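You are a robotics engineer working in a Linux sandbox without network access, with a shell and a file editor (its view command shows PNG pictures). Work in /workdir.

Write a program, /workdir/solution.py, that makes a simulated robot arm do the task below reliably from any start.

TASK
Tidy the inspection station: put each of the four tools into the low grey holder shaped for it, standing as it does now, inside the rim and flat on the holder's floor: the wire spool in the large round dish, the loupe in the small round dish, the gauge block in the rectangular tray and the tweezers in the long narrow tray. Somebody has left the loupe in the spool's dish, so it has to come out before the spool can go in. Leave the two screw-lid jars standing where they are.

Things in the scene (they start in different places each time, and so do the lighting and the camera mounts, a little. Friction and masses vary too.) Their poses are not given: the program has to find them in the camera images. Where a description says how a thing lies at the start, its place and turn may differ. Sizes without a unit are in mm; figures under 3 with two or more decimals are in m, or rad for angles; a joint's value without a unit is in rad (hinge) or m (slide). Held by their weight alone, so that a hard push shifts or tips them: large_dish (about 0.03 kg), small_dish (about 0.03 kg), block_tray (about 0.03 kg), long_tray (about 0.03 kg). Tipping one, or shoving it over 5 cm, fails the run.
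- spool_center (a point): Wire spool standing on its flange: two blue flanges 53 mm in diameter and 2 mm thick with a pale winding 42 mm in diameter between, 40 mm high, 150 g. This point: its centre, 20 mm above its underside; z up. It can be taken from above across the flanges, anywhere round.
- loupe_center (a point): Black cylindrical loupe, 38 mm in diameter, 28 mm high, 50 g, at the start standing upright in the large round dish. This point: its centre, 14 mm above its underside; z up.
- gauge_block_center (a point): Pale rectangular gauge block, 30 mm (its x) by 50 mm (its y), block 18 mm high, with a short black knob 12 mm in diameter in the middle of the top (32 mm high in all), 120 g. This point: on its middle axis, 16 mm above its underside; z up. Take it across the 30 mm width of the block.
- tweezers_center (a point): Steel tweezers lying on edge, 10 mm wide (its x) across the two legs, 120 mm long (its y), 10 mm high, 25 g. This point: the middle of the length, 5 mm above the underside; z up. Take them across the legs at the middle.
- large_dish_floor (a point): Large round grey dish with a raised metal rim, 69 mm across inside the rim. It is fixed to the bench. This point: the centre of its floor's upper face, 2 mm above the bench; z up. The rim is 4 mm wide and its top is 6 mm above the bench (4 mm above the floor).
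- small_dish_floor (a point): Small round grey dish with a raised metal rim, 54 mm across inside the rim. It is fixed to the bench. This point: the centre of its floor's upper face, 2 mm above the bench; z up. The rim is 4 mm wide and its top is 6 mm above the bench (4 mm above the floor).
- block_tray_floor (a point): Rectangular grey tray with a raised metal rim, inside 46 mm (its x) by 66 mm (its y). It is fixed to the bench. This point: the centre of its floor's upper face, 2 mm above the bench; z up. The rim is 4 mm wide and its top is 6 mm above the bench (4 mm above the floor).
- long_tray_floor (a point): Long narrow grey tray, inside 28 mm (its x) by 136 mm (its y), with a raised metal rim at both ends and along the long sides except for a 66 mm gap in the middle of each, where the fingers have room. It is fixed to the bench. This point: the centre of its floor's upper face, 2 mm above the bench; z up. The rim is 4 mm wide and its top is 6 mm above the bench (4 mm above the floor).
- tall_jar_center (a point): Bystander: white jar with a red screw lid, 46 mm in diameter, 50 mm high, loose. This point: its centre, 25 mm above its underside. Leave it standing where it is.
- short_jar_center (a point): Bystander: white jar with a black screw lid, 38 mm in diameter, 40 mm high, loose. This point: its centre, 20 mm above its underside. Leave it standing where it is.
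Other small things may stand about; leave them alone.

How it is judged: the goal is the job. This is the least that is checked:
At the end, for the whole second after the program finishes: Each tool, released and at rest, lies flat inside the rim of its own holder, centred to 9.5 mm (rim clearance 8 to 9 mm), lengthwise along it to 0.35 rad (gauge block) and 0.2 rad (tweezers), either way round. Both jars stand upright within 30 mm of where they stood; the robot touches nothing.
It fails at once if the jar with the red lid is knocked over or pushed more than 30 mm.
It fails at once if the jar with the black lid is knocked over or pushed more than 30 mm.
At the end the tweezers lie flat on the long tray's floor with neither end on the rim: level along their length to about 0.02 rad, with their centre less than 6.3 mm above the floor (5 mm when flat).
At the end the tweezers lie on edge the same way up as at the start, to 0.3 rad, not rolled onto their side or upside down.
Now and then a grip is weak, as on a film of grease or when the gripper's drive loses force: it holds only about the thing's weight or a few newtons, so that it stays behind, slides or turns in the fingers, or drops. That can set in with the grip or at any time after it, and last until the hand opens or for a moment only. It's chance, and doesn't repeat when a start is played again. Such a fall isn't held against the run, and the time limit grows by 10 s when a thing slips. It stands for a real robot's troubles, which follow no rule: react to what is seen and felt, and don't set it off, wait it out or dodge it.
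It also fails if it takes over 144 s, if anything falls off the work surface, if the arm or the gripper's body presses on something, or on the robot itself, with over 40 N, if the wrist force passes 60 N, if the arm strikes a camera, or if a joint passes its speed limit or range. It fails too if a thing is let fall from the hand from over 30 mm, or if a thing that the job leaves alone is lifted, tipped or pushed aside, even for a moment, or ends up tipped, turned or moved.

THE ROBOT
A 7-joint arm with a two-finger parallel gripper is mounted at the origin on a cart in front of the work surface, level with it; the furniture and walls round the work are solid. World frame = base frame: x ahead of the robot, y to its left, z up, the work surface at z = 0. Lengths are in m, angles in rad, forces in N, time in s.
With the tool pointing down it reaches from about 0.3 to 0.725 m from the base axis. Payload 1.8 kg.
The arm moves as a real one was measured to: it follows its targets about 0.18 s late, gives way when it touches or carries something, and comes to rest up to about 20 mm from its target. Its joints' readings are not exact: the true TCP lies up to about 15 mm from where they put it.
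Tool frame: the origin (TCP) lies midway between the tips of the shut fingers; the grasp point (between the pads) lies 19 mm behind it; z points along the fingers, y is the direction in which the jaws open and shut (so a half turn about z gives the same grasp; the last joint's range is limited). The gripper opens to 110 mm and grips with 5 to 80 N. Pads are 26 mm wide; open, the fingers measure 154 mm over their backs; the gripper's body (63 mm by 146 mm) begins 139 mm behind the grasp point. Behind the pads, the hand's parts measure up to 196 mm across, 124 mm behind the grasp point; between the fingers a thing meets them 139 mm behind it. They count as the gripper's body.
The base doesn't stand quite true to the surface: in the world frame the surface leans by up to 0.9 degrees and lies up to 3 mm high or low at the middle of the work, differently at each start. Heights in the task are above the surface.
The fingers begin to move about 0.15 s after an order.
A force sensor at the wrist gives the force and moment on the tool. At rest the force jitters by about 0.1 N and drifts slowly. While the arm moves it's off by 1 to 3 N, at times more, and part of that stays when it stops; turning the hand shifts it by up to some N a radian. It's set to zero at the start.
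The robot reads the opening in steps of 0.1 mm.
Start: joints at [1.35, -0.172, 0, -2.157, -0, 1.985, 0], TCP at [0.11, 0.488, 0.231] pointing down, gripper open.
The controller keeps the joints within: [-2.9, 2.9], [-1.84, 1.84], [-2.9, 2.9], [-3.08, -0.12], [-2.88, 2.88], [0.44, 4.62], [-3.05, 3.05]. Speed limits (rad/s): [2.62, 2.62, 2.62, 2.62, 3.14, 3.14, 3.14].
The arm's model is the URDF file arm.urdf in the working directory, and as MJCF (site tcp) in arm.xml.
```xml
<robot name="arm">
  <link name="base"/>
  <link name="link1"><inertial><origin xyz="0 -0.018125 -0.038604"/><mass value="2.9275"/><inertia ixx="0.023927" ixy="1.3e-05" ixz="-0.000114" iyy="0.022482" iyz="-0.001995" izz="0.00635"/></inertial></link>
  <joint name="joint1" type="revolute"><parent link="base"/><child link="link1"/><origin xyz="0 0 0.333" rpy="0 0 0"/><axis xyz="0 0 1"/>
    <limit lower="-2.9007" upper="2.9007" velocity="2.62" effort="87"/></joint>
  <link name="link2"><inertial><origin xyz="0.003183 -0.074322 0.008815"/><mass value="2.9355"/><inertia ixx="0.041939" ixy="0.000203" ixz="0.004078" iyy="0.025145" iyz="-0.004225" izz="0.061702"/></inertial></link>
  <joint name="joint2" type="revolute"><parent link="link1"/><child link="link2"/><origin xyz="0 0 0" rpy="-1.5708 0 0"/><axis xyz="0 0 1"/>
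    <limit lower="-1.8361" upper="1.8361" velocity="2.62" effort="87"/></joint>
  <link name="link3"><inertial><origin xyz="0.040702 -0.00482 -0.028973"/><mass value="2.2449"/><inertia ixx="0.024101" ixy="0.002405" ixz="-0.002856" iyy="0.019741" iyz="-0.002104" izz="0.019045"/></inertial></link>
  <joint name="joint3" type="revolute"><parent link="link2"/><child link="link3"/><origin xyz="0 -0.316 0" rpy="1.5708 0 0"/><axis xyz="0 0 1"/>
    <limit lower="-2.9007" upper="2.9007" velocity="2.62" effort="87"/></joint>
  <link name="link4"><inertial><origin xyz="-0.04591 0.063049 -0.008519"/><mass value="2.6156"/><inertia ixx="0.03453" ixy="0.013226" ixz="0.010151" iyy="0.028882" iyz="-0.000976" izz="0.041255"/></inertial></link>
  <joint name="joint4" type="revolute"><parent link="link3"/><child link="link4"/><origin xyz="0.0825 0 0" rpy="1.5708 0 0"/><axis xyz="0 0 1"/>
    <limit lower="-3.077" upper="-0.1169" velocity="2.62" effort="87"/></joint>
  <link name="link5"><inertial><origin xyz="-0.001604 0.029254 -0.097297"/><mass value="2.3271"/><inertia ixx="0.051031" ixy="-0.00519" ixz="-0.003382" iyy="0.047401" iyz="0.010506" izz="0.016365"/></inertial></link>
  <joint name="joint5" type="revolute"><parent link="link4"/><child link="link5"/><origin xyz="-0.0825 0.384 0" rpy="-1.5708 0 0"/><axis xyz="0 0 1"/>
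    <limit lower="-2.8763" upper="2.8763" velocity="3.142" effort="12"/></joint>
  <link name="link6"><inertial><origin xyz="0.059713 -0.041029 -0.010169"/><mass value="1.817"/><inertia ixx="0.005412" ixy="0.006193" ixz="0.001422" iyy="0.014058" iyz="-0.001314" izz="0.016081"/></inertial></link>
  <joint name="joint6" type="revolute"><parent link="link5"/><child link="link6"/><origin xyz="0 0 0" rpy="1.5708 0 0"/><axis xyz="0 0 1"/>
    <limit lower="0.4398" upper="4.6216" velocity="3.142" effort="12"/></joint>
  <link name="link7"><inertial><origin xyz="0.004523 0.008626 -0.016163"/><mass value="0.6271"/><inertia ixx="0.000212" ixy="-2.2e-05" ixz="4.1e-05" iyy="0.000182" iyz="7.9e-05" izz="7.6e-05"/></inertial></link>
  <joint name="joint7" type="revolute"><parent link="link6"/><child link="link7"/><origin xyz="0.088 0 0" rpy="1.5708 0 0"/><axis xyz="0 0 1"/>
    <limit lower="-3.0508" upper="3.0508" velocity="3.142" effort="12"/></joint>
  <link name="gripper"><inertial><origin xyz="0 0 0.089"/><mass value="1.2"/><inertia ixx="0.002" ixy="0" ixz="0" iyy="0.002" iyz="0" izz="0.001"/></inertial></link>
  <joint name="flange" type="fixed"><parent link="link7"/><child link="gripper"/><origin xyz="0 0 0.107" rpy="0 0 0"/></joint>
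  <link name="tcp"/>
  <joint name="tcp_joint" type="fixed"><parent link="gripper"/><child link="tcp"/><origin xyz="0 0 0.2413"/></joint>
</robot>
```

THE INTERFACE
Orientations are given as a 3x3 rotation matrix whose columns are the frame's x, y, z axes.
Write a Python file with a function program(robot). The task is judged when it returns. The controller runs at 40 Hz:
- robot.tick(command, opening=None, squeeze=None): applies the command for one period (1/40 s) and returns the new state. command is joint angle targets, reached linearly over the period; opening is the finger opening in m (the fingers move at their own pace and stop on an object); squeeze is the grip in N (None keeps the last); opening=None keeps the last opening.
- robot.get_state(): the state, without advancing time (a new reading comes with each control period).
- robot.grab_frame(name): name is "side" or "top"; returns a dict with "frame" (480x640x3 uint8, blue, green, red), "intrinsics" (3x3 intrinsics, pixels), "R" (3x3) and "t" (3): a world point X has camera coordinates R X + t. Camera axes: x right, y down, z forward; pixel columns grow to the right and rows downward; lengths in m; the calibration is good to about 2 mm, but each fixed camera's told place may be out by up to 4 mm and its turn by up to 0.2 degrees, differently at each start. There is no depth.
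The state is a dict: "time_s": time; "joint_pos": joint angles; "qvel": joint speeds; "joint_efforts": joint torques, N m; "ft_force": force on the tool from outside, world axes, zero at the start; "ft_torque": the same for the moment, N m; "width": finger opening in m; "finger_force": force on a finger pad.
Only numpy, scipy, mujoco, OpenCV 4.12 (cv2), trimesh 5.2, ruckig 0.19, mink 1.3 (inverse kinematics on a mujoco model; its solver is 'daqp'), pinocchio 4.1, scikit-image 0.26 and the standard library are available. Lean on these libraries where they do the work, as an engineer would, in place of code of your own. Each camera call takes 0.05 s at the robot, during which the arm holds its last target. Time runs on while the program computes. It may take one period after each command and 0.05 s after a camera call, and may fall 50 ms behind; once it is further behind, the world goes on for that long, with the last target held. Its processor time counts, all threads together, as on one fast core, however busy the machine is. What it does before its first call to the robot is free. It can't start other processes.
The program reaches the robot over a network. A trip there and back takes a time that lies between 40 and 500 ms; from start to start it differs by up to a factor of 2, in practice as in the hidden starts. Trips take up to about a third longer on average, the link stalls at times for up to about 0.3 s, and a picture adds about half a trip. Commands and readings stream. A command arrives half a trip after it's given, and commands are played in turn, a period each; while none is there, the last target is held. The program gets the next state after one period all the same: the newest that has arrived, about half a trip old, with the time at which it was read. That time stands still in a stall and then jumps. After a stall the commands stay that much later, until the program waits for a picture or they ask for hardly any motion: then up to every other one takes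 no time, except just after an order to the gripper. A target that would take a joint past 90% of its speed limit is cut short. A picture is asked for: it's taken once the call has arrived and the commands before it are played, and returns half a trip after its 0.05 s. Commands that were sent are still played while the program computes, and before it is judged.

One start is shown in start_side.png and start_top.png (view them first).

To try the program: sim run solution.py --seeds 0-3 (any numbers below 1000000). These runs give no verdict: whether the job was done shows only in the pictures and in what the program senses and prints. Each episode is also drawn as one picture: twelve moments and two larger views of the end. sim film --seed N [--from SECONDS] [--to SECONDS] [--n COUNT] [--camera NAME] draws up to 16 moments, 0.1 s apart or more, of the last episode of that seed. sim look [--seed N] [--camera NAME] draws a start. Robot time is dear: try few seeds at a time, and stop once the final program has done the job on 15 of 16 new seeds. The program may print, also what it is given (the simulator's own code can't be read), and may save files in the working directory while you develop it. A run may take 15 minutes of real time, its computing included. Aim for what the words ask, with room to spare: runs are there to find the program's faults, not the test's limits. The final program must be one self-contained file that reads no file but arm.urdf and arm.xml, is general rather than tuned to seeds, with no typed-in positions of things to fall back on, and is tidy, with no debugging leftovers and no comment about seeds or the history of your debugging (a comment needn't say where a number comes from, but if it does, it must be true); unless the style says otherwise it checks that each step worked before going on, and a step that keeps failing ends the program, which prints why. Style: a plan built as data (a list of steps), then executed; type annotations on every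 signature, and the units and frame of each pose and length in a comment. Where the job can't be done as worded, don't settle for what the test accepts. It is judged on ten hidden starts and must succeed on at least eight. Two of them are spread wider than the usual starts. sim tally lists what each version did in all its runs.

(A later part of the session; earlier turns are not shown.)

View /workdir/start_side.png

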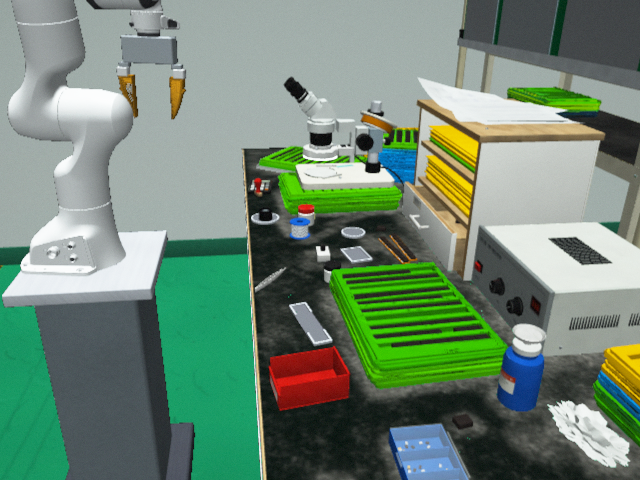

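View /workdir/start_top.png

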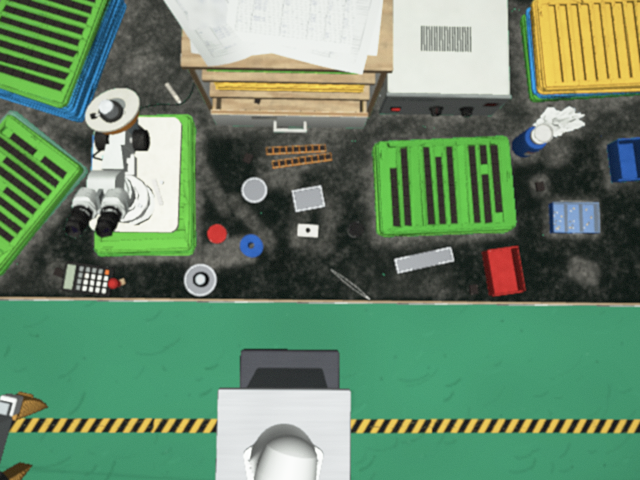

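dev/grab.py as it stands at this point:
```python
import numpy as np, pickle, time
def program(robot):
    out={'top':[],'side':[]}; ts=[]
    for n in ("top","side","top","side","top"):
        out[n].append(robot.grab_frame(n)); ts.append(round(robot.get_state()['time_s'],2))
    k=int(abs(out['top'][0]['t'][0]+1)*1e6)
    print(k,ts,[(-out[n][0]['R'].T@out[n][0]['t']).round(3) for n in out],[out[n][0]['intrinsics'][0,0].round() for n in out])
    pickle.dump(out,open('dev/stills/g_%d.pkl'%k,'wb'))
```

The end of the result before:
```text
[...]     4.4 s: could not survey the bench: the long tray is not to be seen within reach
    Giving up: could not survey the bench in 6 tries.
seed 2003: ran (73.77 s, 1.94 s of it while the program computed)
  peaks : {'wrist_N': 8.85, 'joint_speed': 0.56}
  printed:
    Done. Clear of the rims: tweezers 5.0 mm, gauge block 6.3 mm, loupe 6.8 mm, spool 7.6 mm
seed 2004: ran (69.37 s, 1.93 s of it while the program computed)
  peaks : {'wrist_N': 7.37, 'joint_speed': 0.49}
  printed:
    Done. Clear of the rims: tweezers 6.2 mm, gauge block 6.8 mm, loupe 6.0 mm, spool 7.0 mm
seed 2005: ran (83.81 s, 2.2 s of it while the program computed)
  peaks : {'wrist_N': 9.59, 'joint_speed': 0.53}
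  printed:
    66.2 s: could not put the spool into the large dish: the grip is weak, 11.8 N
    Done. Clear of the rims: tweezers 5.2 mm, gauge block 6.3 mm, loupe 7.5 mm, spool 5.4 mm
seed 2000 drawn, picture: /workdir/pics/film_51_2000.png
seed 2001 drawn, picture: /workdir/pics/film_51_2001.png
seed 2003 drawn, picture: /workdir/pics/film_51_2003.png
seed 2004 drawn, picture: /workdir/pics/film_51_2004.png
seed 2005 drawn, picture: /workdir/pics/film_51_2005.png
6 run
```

```bash
cd /workdir && cat src/a_head.py src/b_vision.py; cat dev/grab.py; sim run dev/grab.py --seeds 2002; ls -t dev/stills | head
```

```bash
cd /workdir && cat src/f_job.py; cat dev/p3.py dev/p4.py dev/p5.py
```

```text
"""Tidy the inspection station: put the four tools into their holders.

The top camera finds the things. The fingers, seen by both cameras and touched to the bench, calibrate
the arm against the cameras. The job is built as a list of steps and then executed; each tool is checked
in a new picture and stowed again if it is not seated.

Lengths are in m, angles in rad, forces in N, times in s. Points are in the world (base) frame unless a
comment says otherwise; a "height" is measured from the bench, a "yaw" about world z from world x.
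"""
from __future__ import annotations

import functools
import itertools
from dataclasses import dataclass, replace
from typing import Any, Callable

import cv2
import mink
import mujoco
import numpy as np
import ruckig
from scipy import ndimage
from scipy.optimize import least_squares
from scipy.spatial.transform import Rotation
from skimage.morphology import convex_hull_image

Array = np.ndarray
EdgeTest = Callable[[Array, Array], Array]  # which edges are a thing's, given the colours inside and outside

cv2.setNumThreads(1)


class StepFailed(Exception):
    """A step did not work; the message says why."""


# ---------------------------------------------------------------- the things


@dataclass(frozen=True)
class Shape:
    """A thing's outline from above. A yaw of the thing is that of its length."""

    name: str
    length: float  # m, outside
    width: float  # m, outside
    height: float  # m, of its top above its underside
    round: bool

    def outline(self, count: int = 48) -> tuple[Array, Array]:
        """Points on the outline (m) and outward normals, in the thing's frame (x along its length)."""
        if self.round:
            angles = np.linspace(0, 2 * np.pi, count, endpoint=False)
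            normals = np.c_[np.cos(angles), np.sin(angles)]
            return normals * self.length / 2, normals
        half = np.array([self.length, self.width]) / 2
        normals = np.repeat([[1.0, 0], [0, 1], [-1, 0], [0, -1]], count // 4, axis=0)
        along = np.tile(np.linspace(-1, 1, count // 4), 4)[:, None]
        return normals * half + along * np.abs(normals[:, ::-1]) * (half - 0.005), normals


LARGE_DISH = Shape("large dish", 0.077, 0.077, 0.006, True)
SMALL_DISH = Shape("small dish", 0.062, 0.062, 0.006, True)
BLOCK_TRAY = Shape("block tray", 0.074, 0.054, 0.006, False)
LONG_TRAY = Shape("long tray", 0.144, 0.036, 0.006, False)
SPOOL = Shape("spool", 0.053, 0.053, 0.040, True)
LOUPE = Shape("loupe", 0.038, 0.038, 0.028, True)
BLOCK = Shape("gauge block", 0.050, 0.030, 0.032, False)
TWEEZERS = Shape("tweezers", 0.120, 0.010, 0.010, False)
TALL_JAR = Shape("red-lidded jar", 0.046, 0.046, 0.050, True)
SHORT_JAR = Shape("black-lidded jar", 0.038, 0.038, 0.040, True)
HOLDERS = (LARGE_DISH, SMALL_DISH, BLOCK_TRAY, LONG_TRAY)
KNOB = Shape("knob", 0.012, 0.012, BLOCK.height, True)
BLOCK_BODY_HEIGHT = 0.018  # m, of the block without its knob
FLOOR_HEIGHT = 0.002  # m, of a holder's floor
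RIM_WIDTH = 0.004  # m


def turn(yaw: float) -> Array:
    """The 2x2 rotation by yaw."""
    return np.array([[np.cos(yaw), -np.sin(yaw)], [np.sin(yaw), np.cos(yaw)]])


def fold(angle: float) -> float:
    """The angle brought into a quarter turn either side of zero, for what is alike both ways round."""
    return (angle + np.pi / 2) % np.pi - np.pi / 2


# ---------------------------------------------------------------- cameras


@dataclass(frozen=True)
class Camera:
    """A pinhole camera: a world point X (m) has camera coordinates rotation X + shift."""

    intrinsics: Array  # pixels
    rotation: Array
    shift: Array  # m

    def project(self, points: Array) -> Array:
        """Pixels (column, row) of world points (m)."""
        rays = (points @ self.rotation.T + self.shift) @ self.intrinsics.T
        return rays[..., :2] / rays[..., 2:]

    @property
    def place(self) -> Array:
        """Where the camera is (m, world)."""
        return -self.rotation.T @ self.shift

    def point_at(self, pixel: Array, z: float) -> Array:
        """The world point (m) with this z that a pixel shows."""
        direction = self.rotation.T @ np.linalg.solve(self.intrinsics, [*pixel, 1.0])
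        return self.place + direction * (z - self.place[2]) / direction[2]

    def corrected(self, error: Array) -> Camera:
        """This camera moved by error[:3] (m, world) and turned about itself by error[3:] (rad, world)."""
        rotation = self.rotation @ Rotation.from_rotvec(error[3:]).as_matrix().T
        return Camera(self.intrinsics, rotation, -rotation @ (self.place + error[:3]))


@dataclass(frozen=True)
class Picture:
    """An image with the camera's calibration as told."""

    image: Array  # float32; blue, green, red
    camera: Camera

    def sample(self, pixels: Array) -> Array:
        """Colours at a 2-D array of pixels (column, row)."""
        return cv2.remap(self.image, pixels.astype(np.float32), None, cv2.INTER_LINEAR)


def edge_offsets(picture: Picture, pixels: Array, normals: Array) -> tuple[Array, Array, Array]:
    """How far (pixels) the colour edge lies outside each outline point, and the colours inside and outside."""
    steps = np.linspace(-2.0, 2.0, 9)
    colours = picture.sample(pixels[:, None] + steps[None, :, None] * normals[:, None])
    inside, outside = colours[:, 0], colours[:, -1]
    contrast = inside - outside
    share = np.einsum("nsc,nc->ns", colours - outside[:, None], contrast) / (np.sum(contrast**2, 1)[:, None] + 1)
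    return steps[0] + np.trapezoid(np.clip(share, 0, 1), steps, axis=1), inside, outside


def robust_solve(matrix: Array, wanted: Array, scale: float) -> Array:
    """Solve matrix x = wanted, giving less weight to rows that miss by more than scale."""
    start = np.linalg.lstsq(matrix, wanted)[0]
    return least_squares(lambda x: matrix @ x - wanted, start, lambda x: matrix,
                         loss="soft_l1", f_scale=scale, max_nfev=10).x


def best_match(values: Array, template: Array) -> tuple[float, Array]:
    """The highest correlation of a template with a map, and the cell (row, column) under its centre."""
    _, score, _, corner = cv2.minMaxLoc(cv2.filter2D(values, -1, template.astype(np.float32)))
    return score, np.array(corner[::-1])


# ---------------------------------------------------------------- finding things from above

CELL = 0.002  # m, the side of a map cell; a map's rows run along world x and its columns along world y
MAP_XY = np.stack(np.meshgrid(np.arange(0.30, 0.76, CELL), np.arange(-0.56, 0.56, CELL), indexing="ij"), -1)
REACH = 0.745  # m, from the base axis: how far out things are looked for
IN_REACH = np.linalg.norm(MAP_XY, axis=-1) < REACH


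@dataclass(frozen=True)
class Sighting:
    """Where a thing appears, by the top camera's calibration as told and a bench at z = 0."""

    shape: Shape
    point: Array  # m, world: its middle, at the height of the feature by which it was found
    yaw: float = 0.0

    def covers(self, point: Array) -> bool:
        """Whether a point (m, world) lies within the thing's outline."""
        return bool(cells(self.shape, self.yaw, 0, (point - self.point)[:2]))


def cells(shape: Shape, yaw: float, margin: float, offsets: Array) -> Array:
    """Which offsets (m, world xy, from a thing's middle) lie in its outline grown by margin (m)."""
    local = offsets @ turn(yaw)
    if shape.round:
        return np.hypot(local[..., 0], local[..., 1]) < shape.length / 2 + margin
    return (np.abs(local[..., 0]) < shape.length / 2 + margin) & (np.abs(local[..., 1]) < shape.width / 2 + margin)


def footprint(seen: Sighting, margin: float) -> Array:
    """The map cells that a thing covers, grown by margin (m)."""
    return cells(seen.shape, seen.yaw, margin, MAP_XY - seen.point[:2])


def patch(radius: float) -> Array:
    """Offsets (m, world xy) of the cells of a square template reaching radius (m) from its centre."""
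    steps = np.arange(-round(radius / CELL), round(radius / CELL) + 1) * CELL
    return np.stack(np.meshgrid(steps, steps, indexing="ij"), -1)


def ring(inner: float, outer: float) -> Array:
    """A template that averages between two radii (m)."""
    radii = np.linalg.norm(patch(outer), axis=-1)
    mask = (radii >= inner) & (radii <= outer)
    return (mask / mask.sum()).astype(np.float32)


def ring_statistics(values: Array, inner: float, outer: float) -> tuple[Array, Array]:
    """Mean and standard deviation of a map between two radii (m) round each cell."""
    mean = cv2.filter2D(values, -1, ring(inner, outer))
    return mean, np.sqrt(np.maximum(cv2.filter2D(values**2, -1, ring(inner, outer)) - mean**2, 0))


def disc(diameter: float) -> Array:
    """A round structuring element of about this diameter (m)."""
    return (ring(0, diameter / 2) > 0).astype(np.uint8)


def plan_view(picture: Picture, height: float) -> Array:
    """The map of the colours seen on the level plane at this height (m)."""
    camera = picture.camera
    cell_to_world = np.array([[0, CELL, MAP_XY[0, 0, 0]], [CELL, 0, MAP_XY[0, 0, 1]], [0, 0, height], [0, 0, 1]])
    homography = camera.intrinsics @ np.c_[camera.rotation, camera.shift] @ cell_to_world
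    flags = cv2.INTER_LINEAR | cv2.WARP_INVERSE_MAP
    return cv2.warpPerspective(picture.image, homography, MAP_XY.shape[1::-1], flags=flags)


def peak(score: Array, shape: Shape, height: float, least: float) -> Sighting:
    """The best cell within reach of a map of scores made at this height (m), if it scores enough."""
    cell = np.unravel_index(np.argmax(np.where(IN_REACH, score, -np.inf)), score.shape)
    if score[cell] < least:
        raise StepFailed(f"the {shape.name} is not to be seen standing anywhere within reach")
    return Sighting(shape, np.array([*MAP_XY[cell], height]))


def fit_outline(picture: Picture, guess: Sighting, plausible: EdgeTest) -> Sighting:
    """Refine a sighting on those edges whose colours inside and outside are plausible for the thing."""
    points, normals = guess.shape.outline()
    pose = np.array([*guess.point[:2], guess.yaw, 0.0])  # x, y (m, world), yaw, growth of the outline (m)
    for _ in range(4):
        outward = normals @ turn(pose[2]).T
        arms = points @ turn(pose[2]).T + pose[3] * outward
        world = np.c_[pose[:2] + arms, np.full(len(arms), guess.point[2])]
        pixels = picture.camera.project(world)
        steps = picture.camera.project(world + np.c_[outward, np.zeros(len(arms))] * CELL) - pixels
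        scale = np.linalg.norm(steps, axis=1)  # pixels a cell
        offsets, inside, outside = edge_offsets(picture, pixels, steps / scale[:, None])
        good = plausible(inside, outside)
        if good.sum() < len(good) / 4:
            break
        leverage = (arms[:, 0] * outward[:, 1] - arms[:, 1] * outward[:, 0]) / 0.03
        matrix = np.vstack([np.c_[outward, leverage, np.ones(len(arms))][good], 0.3 * np.eye(4)])
        step = robust_solve(matrix, np.r_[(offsets / scale)[good], np.zeros(4)], 0.2)
        pose += step * CELL * [1, 1, 1 / 0.03, 1]
    return Sighting(guess.shape, np.array([*pose[:2], guess.point[2]]), 0.0 if guess.shape.round else pose[2])


def paler_inside(inside: Array, outside: Array) -> Array:
    """Edges of something pale against something darker."""
    return inside.min(1) > outside.min(1) + 25


def blueness(colours: Array) -> Array:
    """How far blue stands above red and green together, in grey levels."""
    return colours[..., 0] - (colours[..., 1] + colours[..., 2]) / 2


def redness(colours: Array) -> Array:
    """How far red stands above both blue and green, in grey levels."""
    return np.maximum(colours[..., 2] - colours[..., :2].max(-1), 0)


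def find_holders(picture: Picture) -> dict[Shape, Sighting]:
    """The holders: the pale blobs that best match their sizes, at whichever threshold."""
    height = 0.005  # m, just under the rims' tops
    view = plan_view(picture, height)
    paleness = np.where(blueness(view) > 45, 255, view.min(2))
    best: dict[Shape, tuple[float, Sighting]] = {}
    for threshold in range(91, 190, 14):
        solid = (paleness > threshold).astype(np.uint8)
        outlines, _ = cv2.findContours(solid, cv2.RETR_EXTERNAL, cv2.CHAIN_APPROX_SIMPLE)
        cv2.drawContours(solid, outlines, -1, 1, cv2.FILLED)
        solid = cv2.morphologyEx(solid, cv2.MORPH_OPEN, disc(0.014))
        for outline in cv2.findContours(solid, cv2.RETR_EXTERNAL, cv2.CHAIN_APPROX_SIMPLE)[0]:
            corners = cv2.boxPoints(cv2.minAreaRect(outline))[:, ::-1] * CELL + MAP_XY[0, 0]
            middle = np.array([*corners.mean(0), height])  # m, world
            across, along = sorted((corners[1] - corners[0], corners[2] - corners[1]), key=np.linalg.norm)
            length, width = np.linalg.norm(along), np.linalg.norm(across)
            fill = cv2.contourArea(outline) * CELL**2 / max(length * width, CELL**2)
            for shape in HOLDERS:
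                misfit = (abs(length - shape.length) + abs(width - shape.width)
                          + 0.06 * abs(fill - (0.79 if shape.round else 0.9)))  # m
                if misfit < best.get(shape, (0.018,))[0] and np.hypot(*middle[:2]) < REACH:
                    best[shape] = misfit, Sighting(shape, middle, np.arctan2(along[1], along[0]))
    return {shape: fit_outline(picture, guess, paler_inside) for shape, (_, guess) in best.items()}


def find_tinted(picture: Picture, shape: Shape, tint: Callable[[Array], Array], height: float) -> Sighting:
    """A round thing by the middle of its tinted parts, which are centred at this height (m)."""
    values = tint(plan_view(picture, height))
    radius = shape.length / 2
    inside, spread = ring_statistics(values, 0.45 * radius, radius - 0.005)
    outside = cv2.filter2D(values, -1, ring(radius + 0.005, radius + 0.010))
    guess = peak(inside - outside - spread, shape, height, 60)
    near = footprint(guess, 0.012)
    tinted = near & (values > 0.45 * np.median(values[footprint(guess, -0.005)]))
    return Sighting(shape, np.array([*MAP_XY[convex_hull_image(tinted)].mean(0), height]))


def find_spool(picture: Picture) -> Sighting:
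    """The spool, by its two blue flanges."""
    return find_tinted(picture, SPOOL, blueness, SPOOL.height / 2)


def find_tall_jar(picture: Picture) -> Sighting:
    """The tall jar, by its red lid."""
    return find_tinted(picture, TALL_JAR, redness, TALL_JAR.height - 0.005)


def find_short_jar(picture: Picture) -> Sighting:
    """The short jar, by its lid: as dark as the bench, but even and less green."""
    view = plan_view(picture, SHORT_JAR.height)
    grey = view.mean(2)
    bench = ((grey < 115) & (np.ptp(view, axis=2) < 28)).astype(np.float32)
    purple = view[..., 0] + view[..., 2] - 2 * view[..., 1] - 0.1 * grey
    inside, spread = ring_statistics(purple, 0, 0.016)
    around = cv2.filter2D(bench, -1, ring(0.021, 0.029))
    outside = cv2.filter2D(purple * bench, -1, ring(0.021, 0.029)) / np.maximum(around, 0.01)
    roughness = ring_statistics(grey, 0, 0.015)[1]
    on_bench = (cv2.filter2D(bench, -1, ring(0, 0.016)) > 0.95) & (around > 0.5)
    return peak(np.where(on_bench, inside - outside - spread - 0.5 * roughness, 0), SHORT_JAR, SHORT_JAR.height, 1.5)


def find_loupe(picture: Picture) -> Sighting:
    """The loupe, by its bright lens in a black ring."""
    height = 0.017  # m, at which the lens appears when seen through the barrel
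    grey = plan_view(picture, height).min(2)
    lens, lens_spread = ring_statistics(grey, 0, 0.010)
    barrel, barrel_spread = ring_statistics(grey, 0.0145, 0.018)
    guess = peak(lens - barrel - lens_spread - barrel_spread, LOUPE, height, 68)
    return replace(fit_outline(picture, replace(guess, shape=replace(LOUPE, length=0.026)), paler_inside), shape=LOUPE)


def find_block(picture: Picture, tray: Sighting | None = None) -> Sighting:
    """The gauge block: placed by its black knob on white, turned by the edges of its body."""
    height = (BLOCK.height + BLOCK_BODY_HEIGHT) / 2  # m, of the knob's middle
    grey = plan_view(picture, height).min(2)
    white, spread = ring_statistics(grey, 0.009, 0.012)
    knob = peak(white - spread - cv2.filter2D(grey, -1, ring(0, 0.004)), BLOCK, height, 95)
    knob = fit_outline(picture, replace(knob, shape=KNOB), lambda inside, outside: paler_inside(outside, inside))
    middle = np.array([*knob.point[:2], BLOCK_BODY_HEIGHT])  # m, world
    offsets = patch(0.034)
    colours = picture.sample(picture.camera.project(middle + np.dstack([offsets, 0 * offsets[..., 0]])))
    top = np.median(colours[np.abs(np.linalg.norm(offsets, axis=-1) - 0.0115) < 0.001], axis=0)
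    unlike = np.linalg.norm(cv2.GaussianBlur(colours, (0, 0), 0.6) - top, axis=-1)
    surroundings = np.median(unlike[np.abs(np.linalg.norm(offsets, axis=-1) - 0.0235) < 0.0035])
    unlike = np.minimum(unlike / max(surroundings, 6), 1)
    yaws = np.linspace(0, np.pi, 90, endpoint=False)
    scores = []
    for yaw in yaws:
        small, body, large = (cells(BLOCK, yaw, margin, offsets) for margin in (-0.004, 0, 0.004))
        scores.append(unlike[large & ~body].mean() - unlike[body & ~small].mean())
    if tray is not None and np.linalg.norm((knob.point - tray.point)[:2]) < 0.012:
        scores += 0.08 * np.cos(2 * (yaws - tray.yaw))  # a tie-break, for a tray's floor as pale as the block
    fitted = fit_outline(picture, Sighting(BLOCK, middle, yaws[np.argmax(scores)]), paler_inside)
    return Sighting(BLOCK, knob.point, fitted.yaw)


def find_tweezers(evidence: Array, least: float) -> Sighting:
    """The tweezers, as the straight streak of their length in a map of evidence, if it scores least or more."""
    coarse = cv2.resize(np.minimum(evidence, 40) * IN_REACH, None, fx=0.5, fy=0.5, interpolation=cv2.INTER_AREA)
    offsets = 2 * patch(0.032)
    matches = []
    for yaw in np.linspace(0, np.pi, 40, endpoint=False):
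        core = cells(TWEEZERS, yaw, 0, offsets)
        flanks = cells(replace(TWEEZERS, width=0.044), yaw, 0, offsets) & ~cells(TWEEZERS, yaw, 0.003, offsets)
        matches.append((*best_match(coarse, core / core.sum() - flanks / flanks.sum()), yaw))
    score, cell, yaw = max(matches, key=lambda match: match[0])
    if score < least:
        raise StepFailed("the tweezers are not to be seen anywhere within reach")
    middle = MAP_XY[tuple(2 * cell)].copy()  # m, world xy
    along, across = np.arange(-0.080, 0.0801, 0.001), np.arange(-0.009, 0.0091, 0.001)  # m, tweezers' frame
    local = np.stack(np.meshgrid(along, across, indexing="ij"), -1)
    for _ in range(4):
        where = (middle + local @ turn(yaw).T - MAP_XY[0, 0]) / CELL
        strip = ndimage.map_coordinates(evidence, np.moveaxis(where, -1, 0), order=1)
        strip = np.maximum(strip - 0.25 * np.percentile(strip, 90), 0)
        body = np.abs(along) < 0.055
        mass = strip[body].sum(1) + 1e-6
        slope, side = np.polyfit(along[body], strip[body] @ across / mass, 1, w=np.sqrt(mass))
        profile = strip[:, np.abs(across) < 0.0045].max(1)
        profile = np.minimum(profile / (0.7 * np.median(profile[body]) + 1e-6), 1)
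        shifts = np.arange(-0.015, 0.0151, 0.0005)
        ends = np.abs(along[None] - shifts[:, None]) - TWEEZERS.length / 2
        shift = shifts[np.argmin((np.tanh(ends / 0.003) + ends / 0.003 * np.exp(-0.5 * (ends / 0.003) ** 2)) @ profile)]
        middle, yaw = middle + turn(yaw) @ [shift, side], yaw + slope
    return Sighting(TWEEZERS, np.array([*middle, 0.008]), yaw)


def streaks(picture: Picture, things: list[Sighting]) -> Array:
    """A map of evidence for the tweezers: thin pale things on the bench, away from these things."""
    view = plan_view(picture, 0.008)
    evidence = cv2.morphologyEx(view.min(2), cv2.MORPH_TOPHAT, disc(0.020))
    coloured = cv2.morphologyEx((np.ptp(view, axis=2) > 45).astype(np.uint8), cv2.MORPH_OPEN, disc(0.006))
    evidence[cv2.dilate(coloured, disc(0.016)) > 0] = 0
    for seen in things:
        evidence[footprint(seen, 0.004)] = 0
    busy = cv2.filter2D(evidence, -1, ring(0, 0.020)) > 65  # a pattern, not a single streak
    evidence[cv2.dilate(busy.astype(np.uint8), disc(0.030)) > 0] = 0
    return evidence


def change_on_holder(picture: Picture, holder: Sighting, first: Picture, at_first: Sighting) -> Array:
    """A map of how much (grey levels) a holder looks other than at first, beyond noise and what its moving explains."""
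    twist = fold(holder.yaw - at_first.yaw)
    places = (MAP_XY - holder.point[:2]) @ turn(twist) + at_first.point[:2]  # m, world: each cell's place at first
    where = ((places - MAP_XY[0, 0]) / CELL).astype(np.float32)
    before = cv2.remap(plan_view(first, 0.008), where[..., 1], where[..., 0], cv2.INTER_LINEAR)
    change = cv2.GaussianBlur(plan_view(picture, 0.008) - before, (0, 0), 0.6)
    drift = np.median(change[footprint(holder, -RIM_WIDTH)], axis=0)  # of the exposure
    moved = np.linalg.norm((holder.point - at_first.point)[:2]) + abs(twist) * holder.shape.length / 2  # m
    edges = cv2.morphologyEx(before.mean(2), cv2.MORPH_GRADIENT, np.ones((5, 5), np.uint8))
    return np.linalg.norm(change - drift, axis=2) - 2.0 - np.interp(moved, [0.0003, 0.001], [0.05, 0.35]) * edges


def new_streaks(picture: Picture, seen: dict[Shape, Sighting], first: Picture,
                first_seen: dict[Shape, Sighting]) -> Array:
    """Streaks where the tweezers first lay or the picture has changed, and any change on a vacant holder."""
    change = np.abs(plan_view(picture, 0.008) - plan_view(first, 0.008)).max(2)
    evidence = streaks(picture, [seen[shape] for shape in HOLDERS])
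    evidence[(cv2.dilate(change, disc(0.006)) < 15) & ~footprint(first_seen[TWEEZERS], 0.006)] = 0
    others = [seen[shape] for shape in (SPOOL, LOUPE, BLOCK) if shape in seen]
    for shape in HOLDERS:
        if any(seen[shape].covers(other.point) for other in others):
            continue
        covered = footprint(seen[shape], 0.004) & ~footprint(first_seen[LOUPE], 0.010)
        changed = change_on_holder(picture, seen[shape], first, first_seen[shape])
        evidence[covered] = np.clip(6 * changed[covered], 0, 50)
    for other in others:
        evidence[footprint(other, 0.010)] = 0
    return evidence

import numpy as np, pickle, time
def program(robot):
    out={'top':[],'side':[]}; ts=[]
    for n in ("top","side","top","side","top"):
        out[n].append(robot.grab_frame(n)); ts.append(round(robot.get_state()['time_s'],2))
    k=int(abs(out['top'][0]['t'][0]+1)*1e6)
    print(k,ts,[(-out[n][0]['R'].T@out[n][0]['t']).round(3) for n in out],[out[n][0]['intrinsics'][0,0].round() for n in out])
    pickle.dump(out,open('dev/stills/g_%d.pkl'%k,'wb'))
seed 2002: ran (2.48 s)
  peaks (forces smoothed over 0.04 s; joint_speed as a share of its limit): {'wrist_N': 0.07, 'joint_speed': 0.0}
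  printed:
    931803 [0.17, 0.39, 0.62, 0.86, 1.1] [array([ 0.38 , -0.062,  1.376]), array([ 0.371, -1.245,  0.569])] [np.float64(549.0), np.float64(558.0)]
1 run
g_931803.pkl
19.pkl
18.pkl
16.pkl
17.pkl
15.pkl
14.pkl
13.pkl
12.pkl
11.pkl
```

```text

# ---------------------------------------------------------------- the job

TIME_LIMIT = 144.0  # s
STOW_TIME = 20.0  # s, that one try at stowing a tool may take
TRIES = 6  # for each step
RIM_MARGIN = 0.0025  # m, wanted between a seated tool and the rim
GRIP_PLAYS = (0.007, 0.011, 0.016, 0.024)  # m, by which the fingers may open wider than a tool to take it
RELEASE_PLAY = 0.010  # m, the same to let it go
FAST, BRISK, CARRYING = 0.45, 0.2, 0.15  # m/s
# Poses (m, world) that leave the top camera's view of the bench free.
PARKS = (Pose(np.array([0.22, 0.36, 0.12]), 0.0), Pose(np.array([0.22, -0.36, 0.12]), -1.6))


class Station:
    """The arm, its calibration and what the top camera last saw."""

    def __init__(self, robot: Any, kinematics: Kinematics) -> None:
        self.first = grab(robot, "top", 3)
        self.side = grab(robot, "side")
        self.calibration = Calibration(kinematics, {"top": self.first.camera, "side": self.side.camera})
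        self.arm = Arm(robot, kinematics, self.calibration)
        self.seen: dict[Shape, Sighting] = {}
        self.first_seen: dict[Shape, Sighting] = {}
        self.clutter = np.zeros((0, 2))  # m, world xy
        self.edge = 0.0  # m, world x of the bench's front edge

    def look(self) -> None:
        """Park the empty hand and find the holders and tools anew; a tool not seen standing is forgotten."""
        self.travel(min(PARKS, key=lambda park: np.linalg.norm(park.point - self.arm.pose.point)))
        picture = self.arm.picture("top", 2)
        found = find_holders(picture)
        for shape in HOLDERS:
            near = shape in found and np.linalg.norm(found[shape].point - self.seen[shape].point) < 0.05
            self.seen[shape] = found[shape] if near else fit_outline(picture, self.seen[shape], paler_inside)
        finders = {SPOOL: find_spool, LOUPE: find_loupe, BLOCK: lambda view: find_block(view, self.seen[BLOCK_TRAY]),
                   TWEEZERS: lambda view: find_tweezers(new_streaks(view, self.seen, self.first, self.first_seen), 12)}
        for shape, finder in finders.items():
            try:
                self.seen[shape] = finder(picture)
            except StepFailed:
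                self.seen.pop(shape, None)

    def obstacles(self, *ignored: Shape) -> Array:
        """Rows of x, y (m, world) and height (m) along the edges of everything but the ignored things."""
        return obstacle_points(self.clutter, [seen for shape, seen in self.seen.items() if shape not in ignored])

    def at_height(self, pose: Pose, height: float) -> Pose:
        """This pose with the TCP at a height (m) above the bench."""
        return pose.raised(self.calibration.bench(pose.point) + height - pose.point[2])

    def travel(self, goal: Pose, opening: float | None = None) -> None:
        """Take the empty hand up, round the clutter and to a pose, setting the fingers (m) on the way."""
        arm = self.arm
        route, height = plan_route(self.obstacles(), arm.pose, goal, None, self.edge)
        clear = self.at_height(arm.pose, height + CARRY_GAP)
        if clear.point[2] > arm.pose.point[2] + 0.005:
            arm.move(clear, BRISK)
        if opening is not None:
            arm.set_opening(opening)
        for corner in route:
            arm.move(corner.raised(max(self.at_height(corner, height + CARRY_GAP).point[2] - corner.point[2], 0)), FAST)

    def watch_fingers(self, *cameras: str) -> bool:
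        """Let the arm come to rest and learn from pictures of the fingers; True if each camera saw them."""
        self.arm.wait(0.25)
        views = [(name, self.arm.picture(name), self.arm.readings, self.arm.state["width"]) for name in cameras]
        return all([self.calibration.learn_fingers(*view) for view in views])


@dataclass(frozen=True)
class Survey:
    """Find everything in the first pictures, and tie the two cameras together."""

    def __str__(self) -> str:
        return "survey the bench"

    def attempt(self, station: Station) -> None:
        """Do the step once, or raise StepFailed."""
        if station.seen:
            station.first = station.arm.picture("top", 3)
        station.seen = seen = find_holders(station.first)
        for shape in HOLDERS:
            if shape not in seen:
                raise StepFailed(f"the {shape.name} is not to be seen within reach")
        for finder in (find_tall_jar, find_short_jar, find_spool, find_loupe, find_block):
            found = finder(station.first)
            seen[found.shape] = found
        clutter, station.edge = find_clutter(station.first, list(seen.values()))
        station.clutter = MAP_XY[clutter & ~ndimage.binary_erosion(clutter, border_value=1) & IN_REACH][::3]
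        seen[TWEEZERS] = find_tweezers(streaks(station.first, list(seen.values())) * ~clutter, 16)
        station.first_seen = dict(seen)
        for shape in HOLDERS:
            station.calibration.learn_holder(station.side, station.seen[shape])


@dataclass(frozen=True)
class ShowFingers:
    """Lean the hand so that both cameras see the fingers, and calibrate the arm by them."""

    pose: Pose

    def __str__(self) -> str:
        return f"show the fingers at {self.pose.point}"

    def attempt(self, station: Station) -> None:
        """Do the step once, or raise StepFailed."""
        arm = station.arm
        again = np.allclose(arm.pose.point[:2], self.pose.point[:2])
        arm.set_opening(0.07)
        arm.move(arm.pose.raised(0.015) if again else self.pose, FAST)  # a new try has a new background
        if not station.watch_fingers("side", "top"):
            raise StepFailed("the cameras do not both see the fingers")


@dataclass(frozen=True)
class Stow:
    """Put a tool into its holder, unless it is seated there already, and check it from above."""

    tool: Shape
    holder: Shape
    tip_height: float  # m, of the fingertips above the tool's underside when they hold it
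    squeeze: float  # N
    weight: float  # N
    touch_first: bool = False  # for a low tool: find the bench with the fingertips before gripping

    def __str__(self) -> str:
        return f"put the {self.tool.name} into the {self.holder.name}"

    def margin(self, station: Station) -> float:
        """The least distance (m) from the tool to the inside of the rim; negative if it is not within it."""
        if self.tool not in station.seen:
            raise StepFailed("the tool is not to be seen standing within reach")
        tool, holder = station.seen[self.tool], station.seen[self.holder]
        offset = (station.calibration.locate(tool) - station.calibration.locate(holder))[:2]
        room = np.array([self.holder.length, self.holder.width]) / 2 - RIM_WIDTH
        half = np.array([self.tool.length, self.tool.width]) / 2
        if self.tool.round:
            return room[0] - half[0] - np.linalg.norm(offset)
        return (room - np.abs(offset @ turn(holder.yaw)) - np.abs(turn(tool.yaw - holder.yaw)) @ half).min()

    def choose_hand(self, obstacles: Array, seen: Sighting, plays: tuple[float, ...],
                    near: float) -> tuple[float, float]:
        """The yaw (near the given one if free) and opening (m) that give the fingers most room at a thing."""
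        yaws = np.arange(0, np.pi, np.pi / 18) if self.tool.round else [seen.yaw]

        def merit(choice: tuple[float, float]) -> float:
            yaw, opening = choice
            room = finger_room(obstacles, Pose(seen.point, yaw), self.tip_height - 0.003, opening)
            play = (opening - self.tool.width) / 2
            return min(room, play) + 0.2 * min(room, 0.02) - 0.0005 * abs(yaw - near)

        choices = [(reachable_yaw(seen.point, yaw), self.tool.width + play) for yaw in yaws for play in plays]
        return max(choices, key=merit)

    def difficulty(self, station: Station, stowed: frozenset[Stow]) -> float:
        """A cost (m) for tight room and a high carry, if this step comes when those steps are done."""
        things = station.seen | {step.tool: replace(station.seen[step.holder], shape=step.tool) for step in stowed}
        others = [seen for shape, seen in things.items() if shape not in (self.tool, self.holder)]
        obstacles = obstacle_points(station.clutter, others)
        cost, poses = 0.0, []
        for seen in (things[self.tool], things[self.holder]):
            yaw, opening = self.choose_hand(obstacles, seen, (RELEASE_PLAY,), 0.0)
            poses.append(Pose(seen.point, yaw))
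            cost += 10 * max(0.010 - finger_room(obstacles, poses[-1], self.tip_height - 0.003, opening), 0)
        return cost + plan_route(obstacles, *poses, self.tool, station.edge)[1]

    def reach_down(self, station: Station, foot: Pose, floor: float) -> None:
        """Lower the open fingers round the tool, which stands at a height floor (m) above foot, on the bench."""
        arm = station.arm
        blocked = arm.force_guard(6.0)
        stages = [(self.tool.height + 0.010, BRISK)]  # m above the bench, m/s
        if not self.touch_first:
            stages.append((floor + self.tip_height, 0.06))
        if not all(arm.move(foot.raised(height), speed, blocked) for height, speed in stages):
            raise StepFailed("the fingers met something on the way down")
        if self.touch_first:
            z = foot.point[2] + floor  # m, world
            if not arm.lower_until_touch(z, 0.018) or arm.tcp[2] > z + 0.008:
                raise StepFailed("the fingertips did not find the bench beside the tool")
            station.calibration.learn_touch(arm.readings, floor, 0.002 if floor else 0.0007)
            arm.adopt()
            arm.move(arm.pose.raised(self.tip_height), BRISK)

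    def pick(self, station: Station) -> None:
        """Close the fingers on the tool."""
        arm, calibration, seen = station.arm, station.calibration, station.seen[self.tool]
        easy_yaw = np.arctan2(seen.point[1], seen.point[0]) - 0.8
        yaw, opening = self.choose_hand(station.obstacles(self.tool), seen, GRIP_PLAYS, easy_yaw)
        station.travel(Pose(calibration.locate(seen), yaw), opening)
        station.watch_fingers("side")
        arm.adopt()
        on_holder = any(station.seen[shape].covers(seen.point) for shape in HOLDERS)
        self.reach_down(station, Pose(calibration.locate(seen), yaw), FLOOR_HEIGHT if on_holder else 0.0)
        if not arm.grip(self.tool.width, self.squeeze):
            raise StepFailed(f"the grip is weak, {arm.state['finger_force']:.1f} N")
        if not 0.55 * self.tool.width < arm.state["width"] < self.tool.width + 0.003:
            raise StepFailed(f"the fingers closed to {arm.state['width'] * 1000:.0f} mm")

    def place(self, station: Station) -> None:
        """Carry the tool to its holder, no higher than the things on the way ask, and stand it on the floor."""
        arm, calibration, holder = station.arm, station.calibration, station.seen[self.holder]
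        tcp, axes = calibration.hand(arm.readings)
        along = (calibration.locate(station.seen[self.tool]) - tcp) @ axes[:, 0]  # m, of the tool from the TCP, tool x
        obstacles = station.obstacles(self.tool)
        reach = max(self.tool.length, PAD_WIDTH) / 2, self.tool.width / 2 + 0.02  # m, of tool and fingers, tool x and y
        yaw, _ = self.choose_hand(station.obstacles(self.tool, self.holder), holder, (RELEASE_PLAY,), arm.pose.yaw)

        def seat() -> Pose:
            """The hand's pose with the tool seated, by the latest calibration."""
            return Pose(calibration.locate(holder) + [*(turn(yaw) @ [-along, 0]), FLOOR_HEIGHT + self.tip_height], yaw)

        def lost() -> bool:
            """Whether the fingers have closed on nothing."""
            return arm.state["width"] < 0.45 * self.tool.width

        def failing() -> bool:
            """Whether the tool is gone, or is held weakly over a free place where it can be set down."""
            weak = arm.state["finger_force"] < 0.25 * self.squeeze
            return lost() or (weak and gaps(obstacles, arm.pose, *reach).min() > 0.008)

        route, height = plan_route(obstacles, arm.pose, seat(), self.tool, station.edge)
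        arm.load = self.weight
        for corner in (arm.pose, *route):
            if not arm.move(station.at_height(corner, height + CARRY_GAP + self.tip_height), CARRYING, failing):
                raise StepFailed("the grip failed on the way")
        station.watch_fingers("side")
        arm.adopt()
        if lost() or not arm.move(seat().raised(0.012), 0.12, lost):
            raise StepFailed("the grip failed over the holder")
        if not arm.lower_until_touch(seat().point[2], 0.012):
            raise StepFailed("no touchdown was felt")

    def let_go(self, station: Station) -> None:
        """Open the fingers, having first stood down whatever still hangs in them."""
        arm = station.arm
        if arm.load:
            arm.settle()
            if arm.state["width"] > 0.003:
                arm.lower_until_touch(station.at_height(arm.pose, self.tip_height).point[2], 0.006)
        arm.load = 0.0
        arm.wait(0.1)
        arm.ease_fingers(max(max(arm.state["width"], self.tool.width) + RELEASE_PLAY, arm.opening), self.squeeze)
        arm.wait(0.3)

    def attempt(self, station: Station) -> None:
        """Do the step once, or raise StepFailed."""
        arm = station.arm
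        if self.tool not in station.seen:
            station.look()
        margin = self.margin(station)
        late = arm.state["time_s"] + STOW_TIME > TIME_LIMIT
        if margin >= (0.0 if late else RIM_MARGIN):
            return
        before = station.seen[self.tool]
        try:
            self.pick(station)
            gripped = arm.readings
            self.place(station)
            released, arm.load = arm.readings, 0.0
        finally:
            self.let_go(station)
            station.look()
        margin = self.margin(station)
        if margin > -0.003:
            station.calibration.learn_transfer(before, gripped, released, station.seen[self.tool])
        if margin < RIM_MARGIN:
            raise StepFailed(f"it ended {margin * 1000:.1f} mm from the rim")


@dataclass(frozen=True)
class CheckJars:
    """See that the jars stand where they stood."""

    def __str__(self) -> str:
        return "confirm that the jars are undisturbed"

    def attempt(self, station: Station) -> None:
        """Do the step once, or raise StepFailed."""
        picture = station.arm.picture("top", 2)
        for jar in (find_tall_jar(picture), find_short_jar(picture)):
            shift = np.linalg.norm(jar.point - station.first_seen[jar.shape].point)  # m
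            if shift > 0.006:
                raise StepFailed(f"the {jar.shape.name} appears {shift * 1000:.0f} mm from its place")


Step = Survey | ShowFingers | Stow | CheckJars
STOW_LOUPE = Stow(LOUPE, SMALL_DISH, tip_height=0.012, squeeze=20.0, weight=0.5)
STOW_SPOOL = Stow(SPOOL, LARGE_DISH, tip_height=0.022, squeeze=25.0, weight=1.5)
STOWING = [
    Stow(TWEEZERS, LONG_TRAY, tip_height=0.003, squeeze=16.0, weight=0.25, touch_first=True),
    Stow(BLOCK, BLOCK_TRAY, tip_height=0.007, squeeze=30.0, weight=1.2),
    STOW_LOUPE,
    STOW_SPOOL,
]
CALIBRATING = [  # m, world
    ShowFingers(Pose(np.array([0.50, 0.16, 0.12]), 0.31, lean=0.65)),
    ShowFingers(Pose(np.array([0.63, -0.02, 0.12]), -0.03, lean=0.65)),
    ShowFingers(Pose(np.array([0.48, -0.28, 0.12]), -0.53, lean=0.65)),
]


def build_plan(station: Station) -> list[Step]:
    """Calibrate, stow in the easiest order that has the loupe before the spool, then check everything again."""
    difficulty = functools.cache(lambda step, stowed: step.difficulty(station, stowed))
    orders = [order for order in itertools.permutations(STOWING) if order.index(STOW_LOUPE) < order.index(STOW_SPOOL)]
    easiest = min(orders, key=lambda order: sum(difficulty(step, frozenset(order[:i])) for i, step in enumerate(order)))
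    return [*CALIBRATING, *easiest, *easiest, CheckJars()]


def execute(plan: list[Step], station: Station) -> bool:
    """Carry out the steps, trying each up to TRIES times; False if one keeps failing."""
    for step in plan:
        for _ in range(TRIES):
            try:
                step.attempt(station)
                break
            except StepFailed as failure:
                print(f"{station.arm.state['time_s']:.1f} s: could not {step}: {failure}")
        else:
            print(f"Giving up: could not {step} in {TRIES} tries.")
            return False
    return True


def program(robot: Any) -> None:
    """Survey the bench, build the plan and carry it out."""
    station = Station(robot, Kinematics())
    if execute([Survey()], station) and execute(build_plan(station), station):
        margins = (f"{step.tool.name} {step.margin(station) * 1000:.1f} mm" for step in STOWING)
        print("Done. Clear of the rims:", ", ".join(margins))
import sys,time,pickle; sys.path.insert(0,'.')
from solution import *
np.set_printoptions(precision=1,suppress=True,linewidth=200)
class R:
    def __init__(s,d): s.d={k:list(v) for k,v in d.items()}
    def grab_frame(s,n): return s.d[n].pop(0)
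    def get_state(s): return dict(joint_pos=np.array([1.35,-.172,0,-2.157,0,1.985,0]),width=.11,time_s=0)
ims=[]
for s in range(20):
    st=Station(R(pickle.load(open(f'dev/stills/{s}.pkl','rb'))),Kinematics()); t=time.process_time(); Survey().attempt(st); t=time.process_time()-t
    c=st.calibration; print(s,round(t,2),len(c.wanted)//2,abs(c.matrix@((c.values-c.EXPECTED)/c.SPREAD)-c.wanted).max().round(1),c.values[19:]*1e3,len(st.clutter),end=' ')
    im=plan_view(st.first,.02).astype('u1'); im=cv2.resize(im,None,fx=1.5,fy=1.5)
    px=lambda p:tuple((((np.array(p[:2])-MAP_XY[0,0])/CELL)[::-1]*1.5).round().astype(int))
    for o in st.obstacles(): cv2.circle(im,px(o),1,(255,0,255),-1)
    t=time.process_time(); pl=build_plan(st)[3:7]; print(round(time.process_time()-t,2),st.edge.round(3),end=' ')
    for k in pl:
        a,b=st.seen[k.tool],st.seen[k.holder]; y,o=k.choose_hand(st.obstacles(k.tool),a,(.01,.016,.024),0); y2,o2=k.choose_hand(st.obstacles(k.tool,k.holder),b,(.010,),y)
        t=time.process_time(); r,h=plan_route(st.obstacles(k.tool),Pose(a.point,y),Pose(b.point,y2),k.tool,st.edge);t=time.process_time()-t
        print('|',k.tool.name[:2],round(1e3*finger_room(st.obstacles(k.tool),Pose(a.point,y),k.tip_height,o)),round(1e3*finger_room(st.obstacles(k.tool,k.holder,LOUPE),Pose(b.point,y2),k.tip_height,o2)),'h',round(h*1e3),end=' ')
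        P=[a.point]+[p.point for p in r]
        for u,v in zip(P,P[1:]): cv2.line(im,px(u),px(v),(0,255,255),1)
        st.seen[k.tool]=Sighting(k.tool,b.point,b.yaw)
    print(round(t,2)); ims.append(im[::-1,::-1][:,100:740])
cv2.imwrite('/tmp/a.png',np.vstack([np.hstack(ims[i:i+3]) for i in range(0,15,3)]))
import sys,pickle; sys.path.insert(0,'.')
import solution as S; from solution import *
_p=S.peak
def peak(score,shape,h,least):
    r=_p(score,shape,h,least); s=np.where(IN_REACH,score,-99); far=np.linalg.norm(MAP_XY-r.point[:2],axis=-1)>.025; i=np.where(far,s,-99).argmax()
    print(f'{shape.name[:5]} {s.max():.1f}/{s[far].max():.1f}',MAP_XY.reshape(-1,2)[i].round(2) if shape==SHORT_JAR else '',end=' | '); return r
S.peak=peak
for k in range(20):
    d=pickle.load(open(f'dev/stills/{k}.pkl','rb'))['top']; f=d[0]; P=Picture(np.mean([x['frame'] for x in d],0,dtype='f4'),Camera(f['intrinsics'],f['R'],f['t']))
    for fn in (find_short_jar,find_spool,find_tall_jar,find_loupe,find_block): fn(P)
    print()
for k in (6,10):
    log,pics=pickle.load(open(f'dev/runs/s{k}.pkl','rb'))
    for f in [f for n,f,s in pics if n=='top'][6::2]:
        P=Picture(f['frame'].astype('f4'),Camera(f['intrinsics'],f['R'],f['t'])); find_loupe(P)
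    print()
import sys,pickle; sys.path.insert(0,'.')
exec(open('solution.py').read().replace('    if score < least','    print(round(score,1),end=" ")\n    if score < least'))
ims=[]
for k in range(20):
    f=pickle.load(open(f'dev/stills/{k}.pkl','rb'))['top'][0]; P=Picture(f['frame'].astype('f4'),Camera(f['intrinsics'],f['R'],f['t']))
    s=find_holders(P)
    for f in (find_tall_jar, find_short_jar, find_spool, find_loupe, find_block): x=f(P); s[x.shape]=x
    ev=streaks(P,list(s.values()))*~find_clutter(P,list(s.values()))[0]; t=find_tweezers(ev,0); print(find_tweezers(ev*~footprint(t,.005),0).point); ims.append((ev*4).clip(0,255).astype('u1')[::-1,::-1])
cv2.imwrite('/tmp/a.png',cv2.resize(np.vstack(ims),None,fx=2,fy=2))
```

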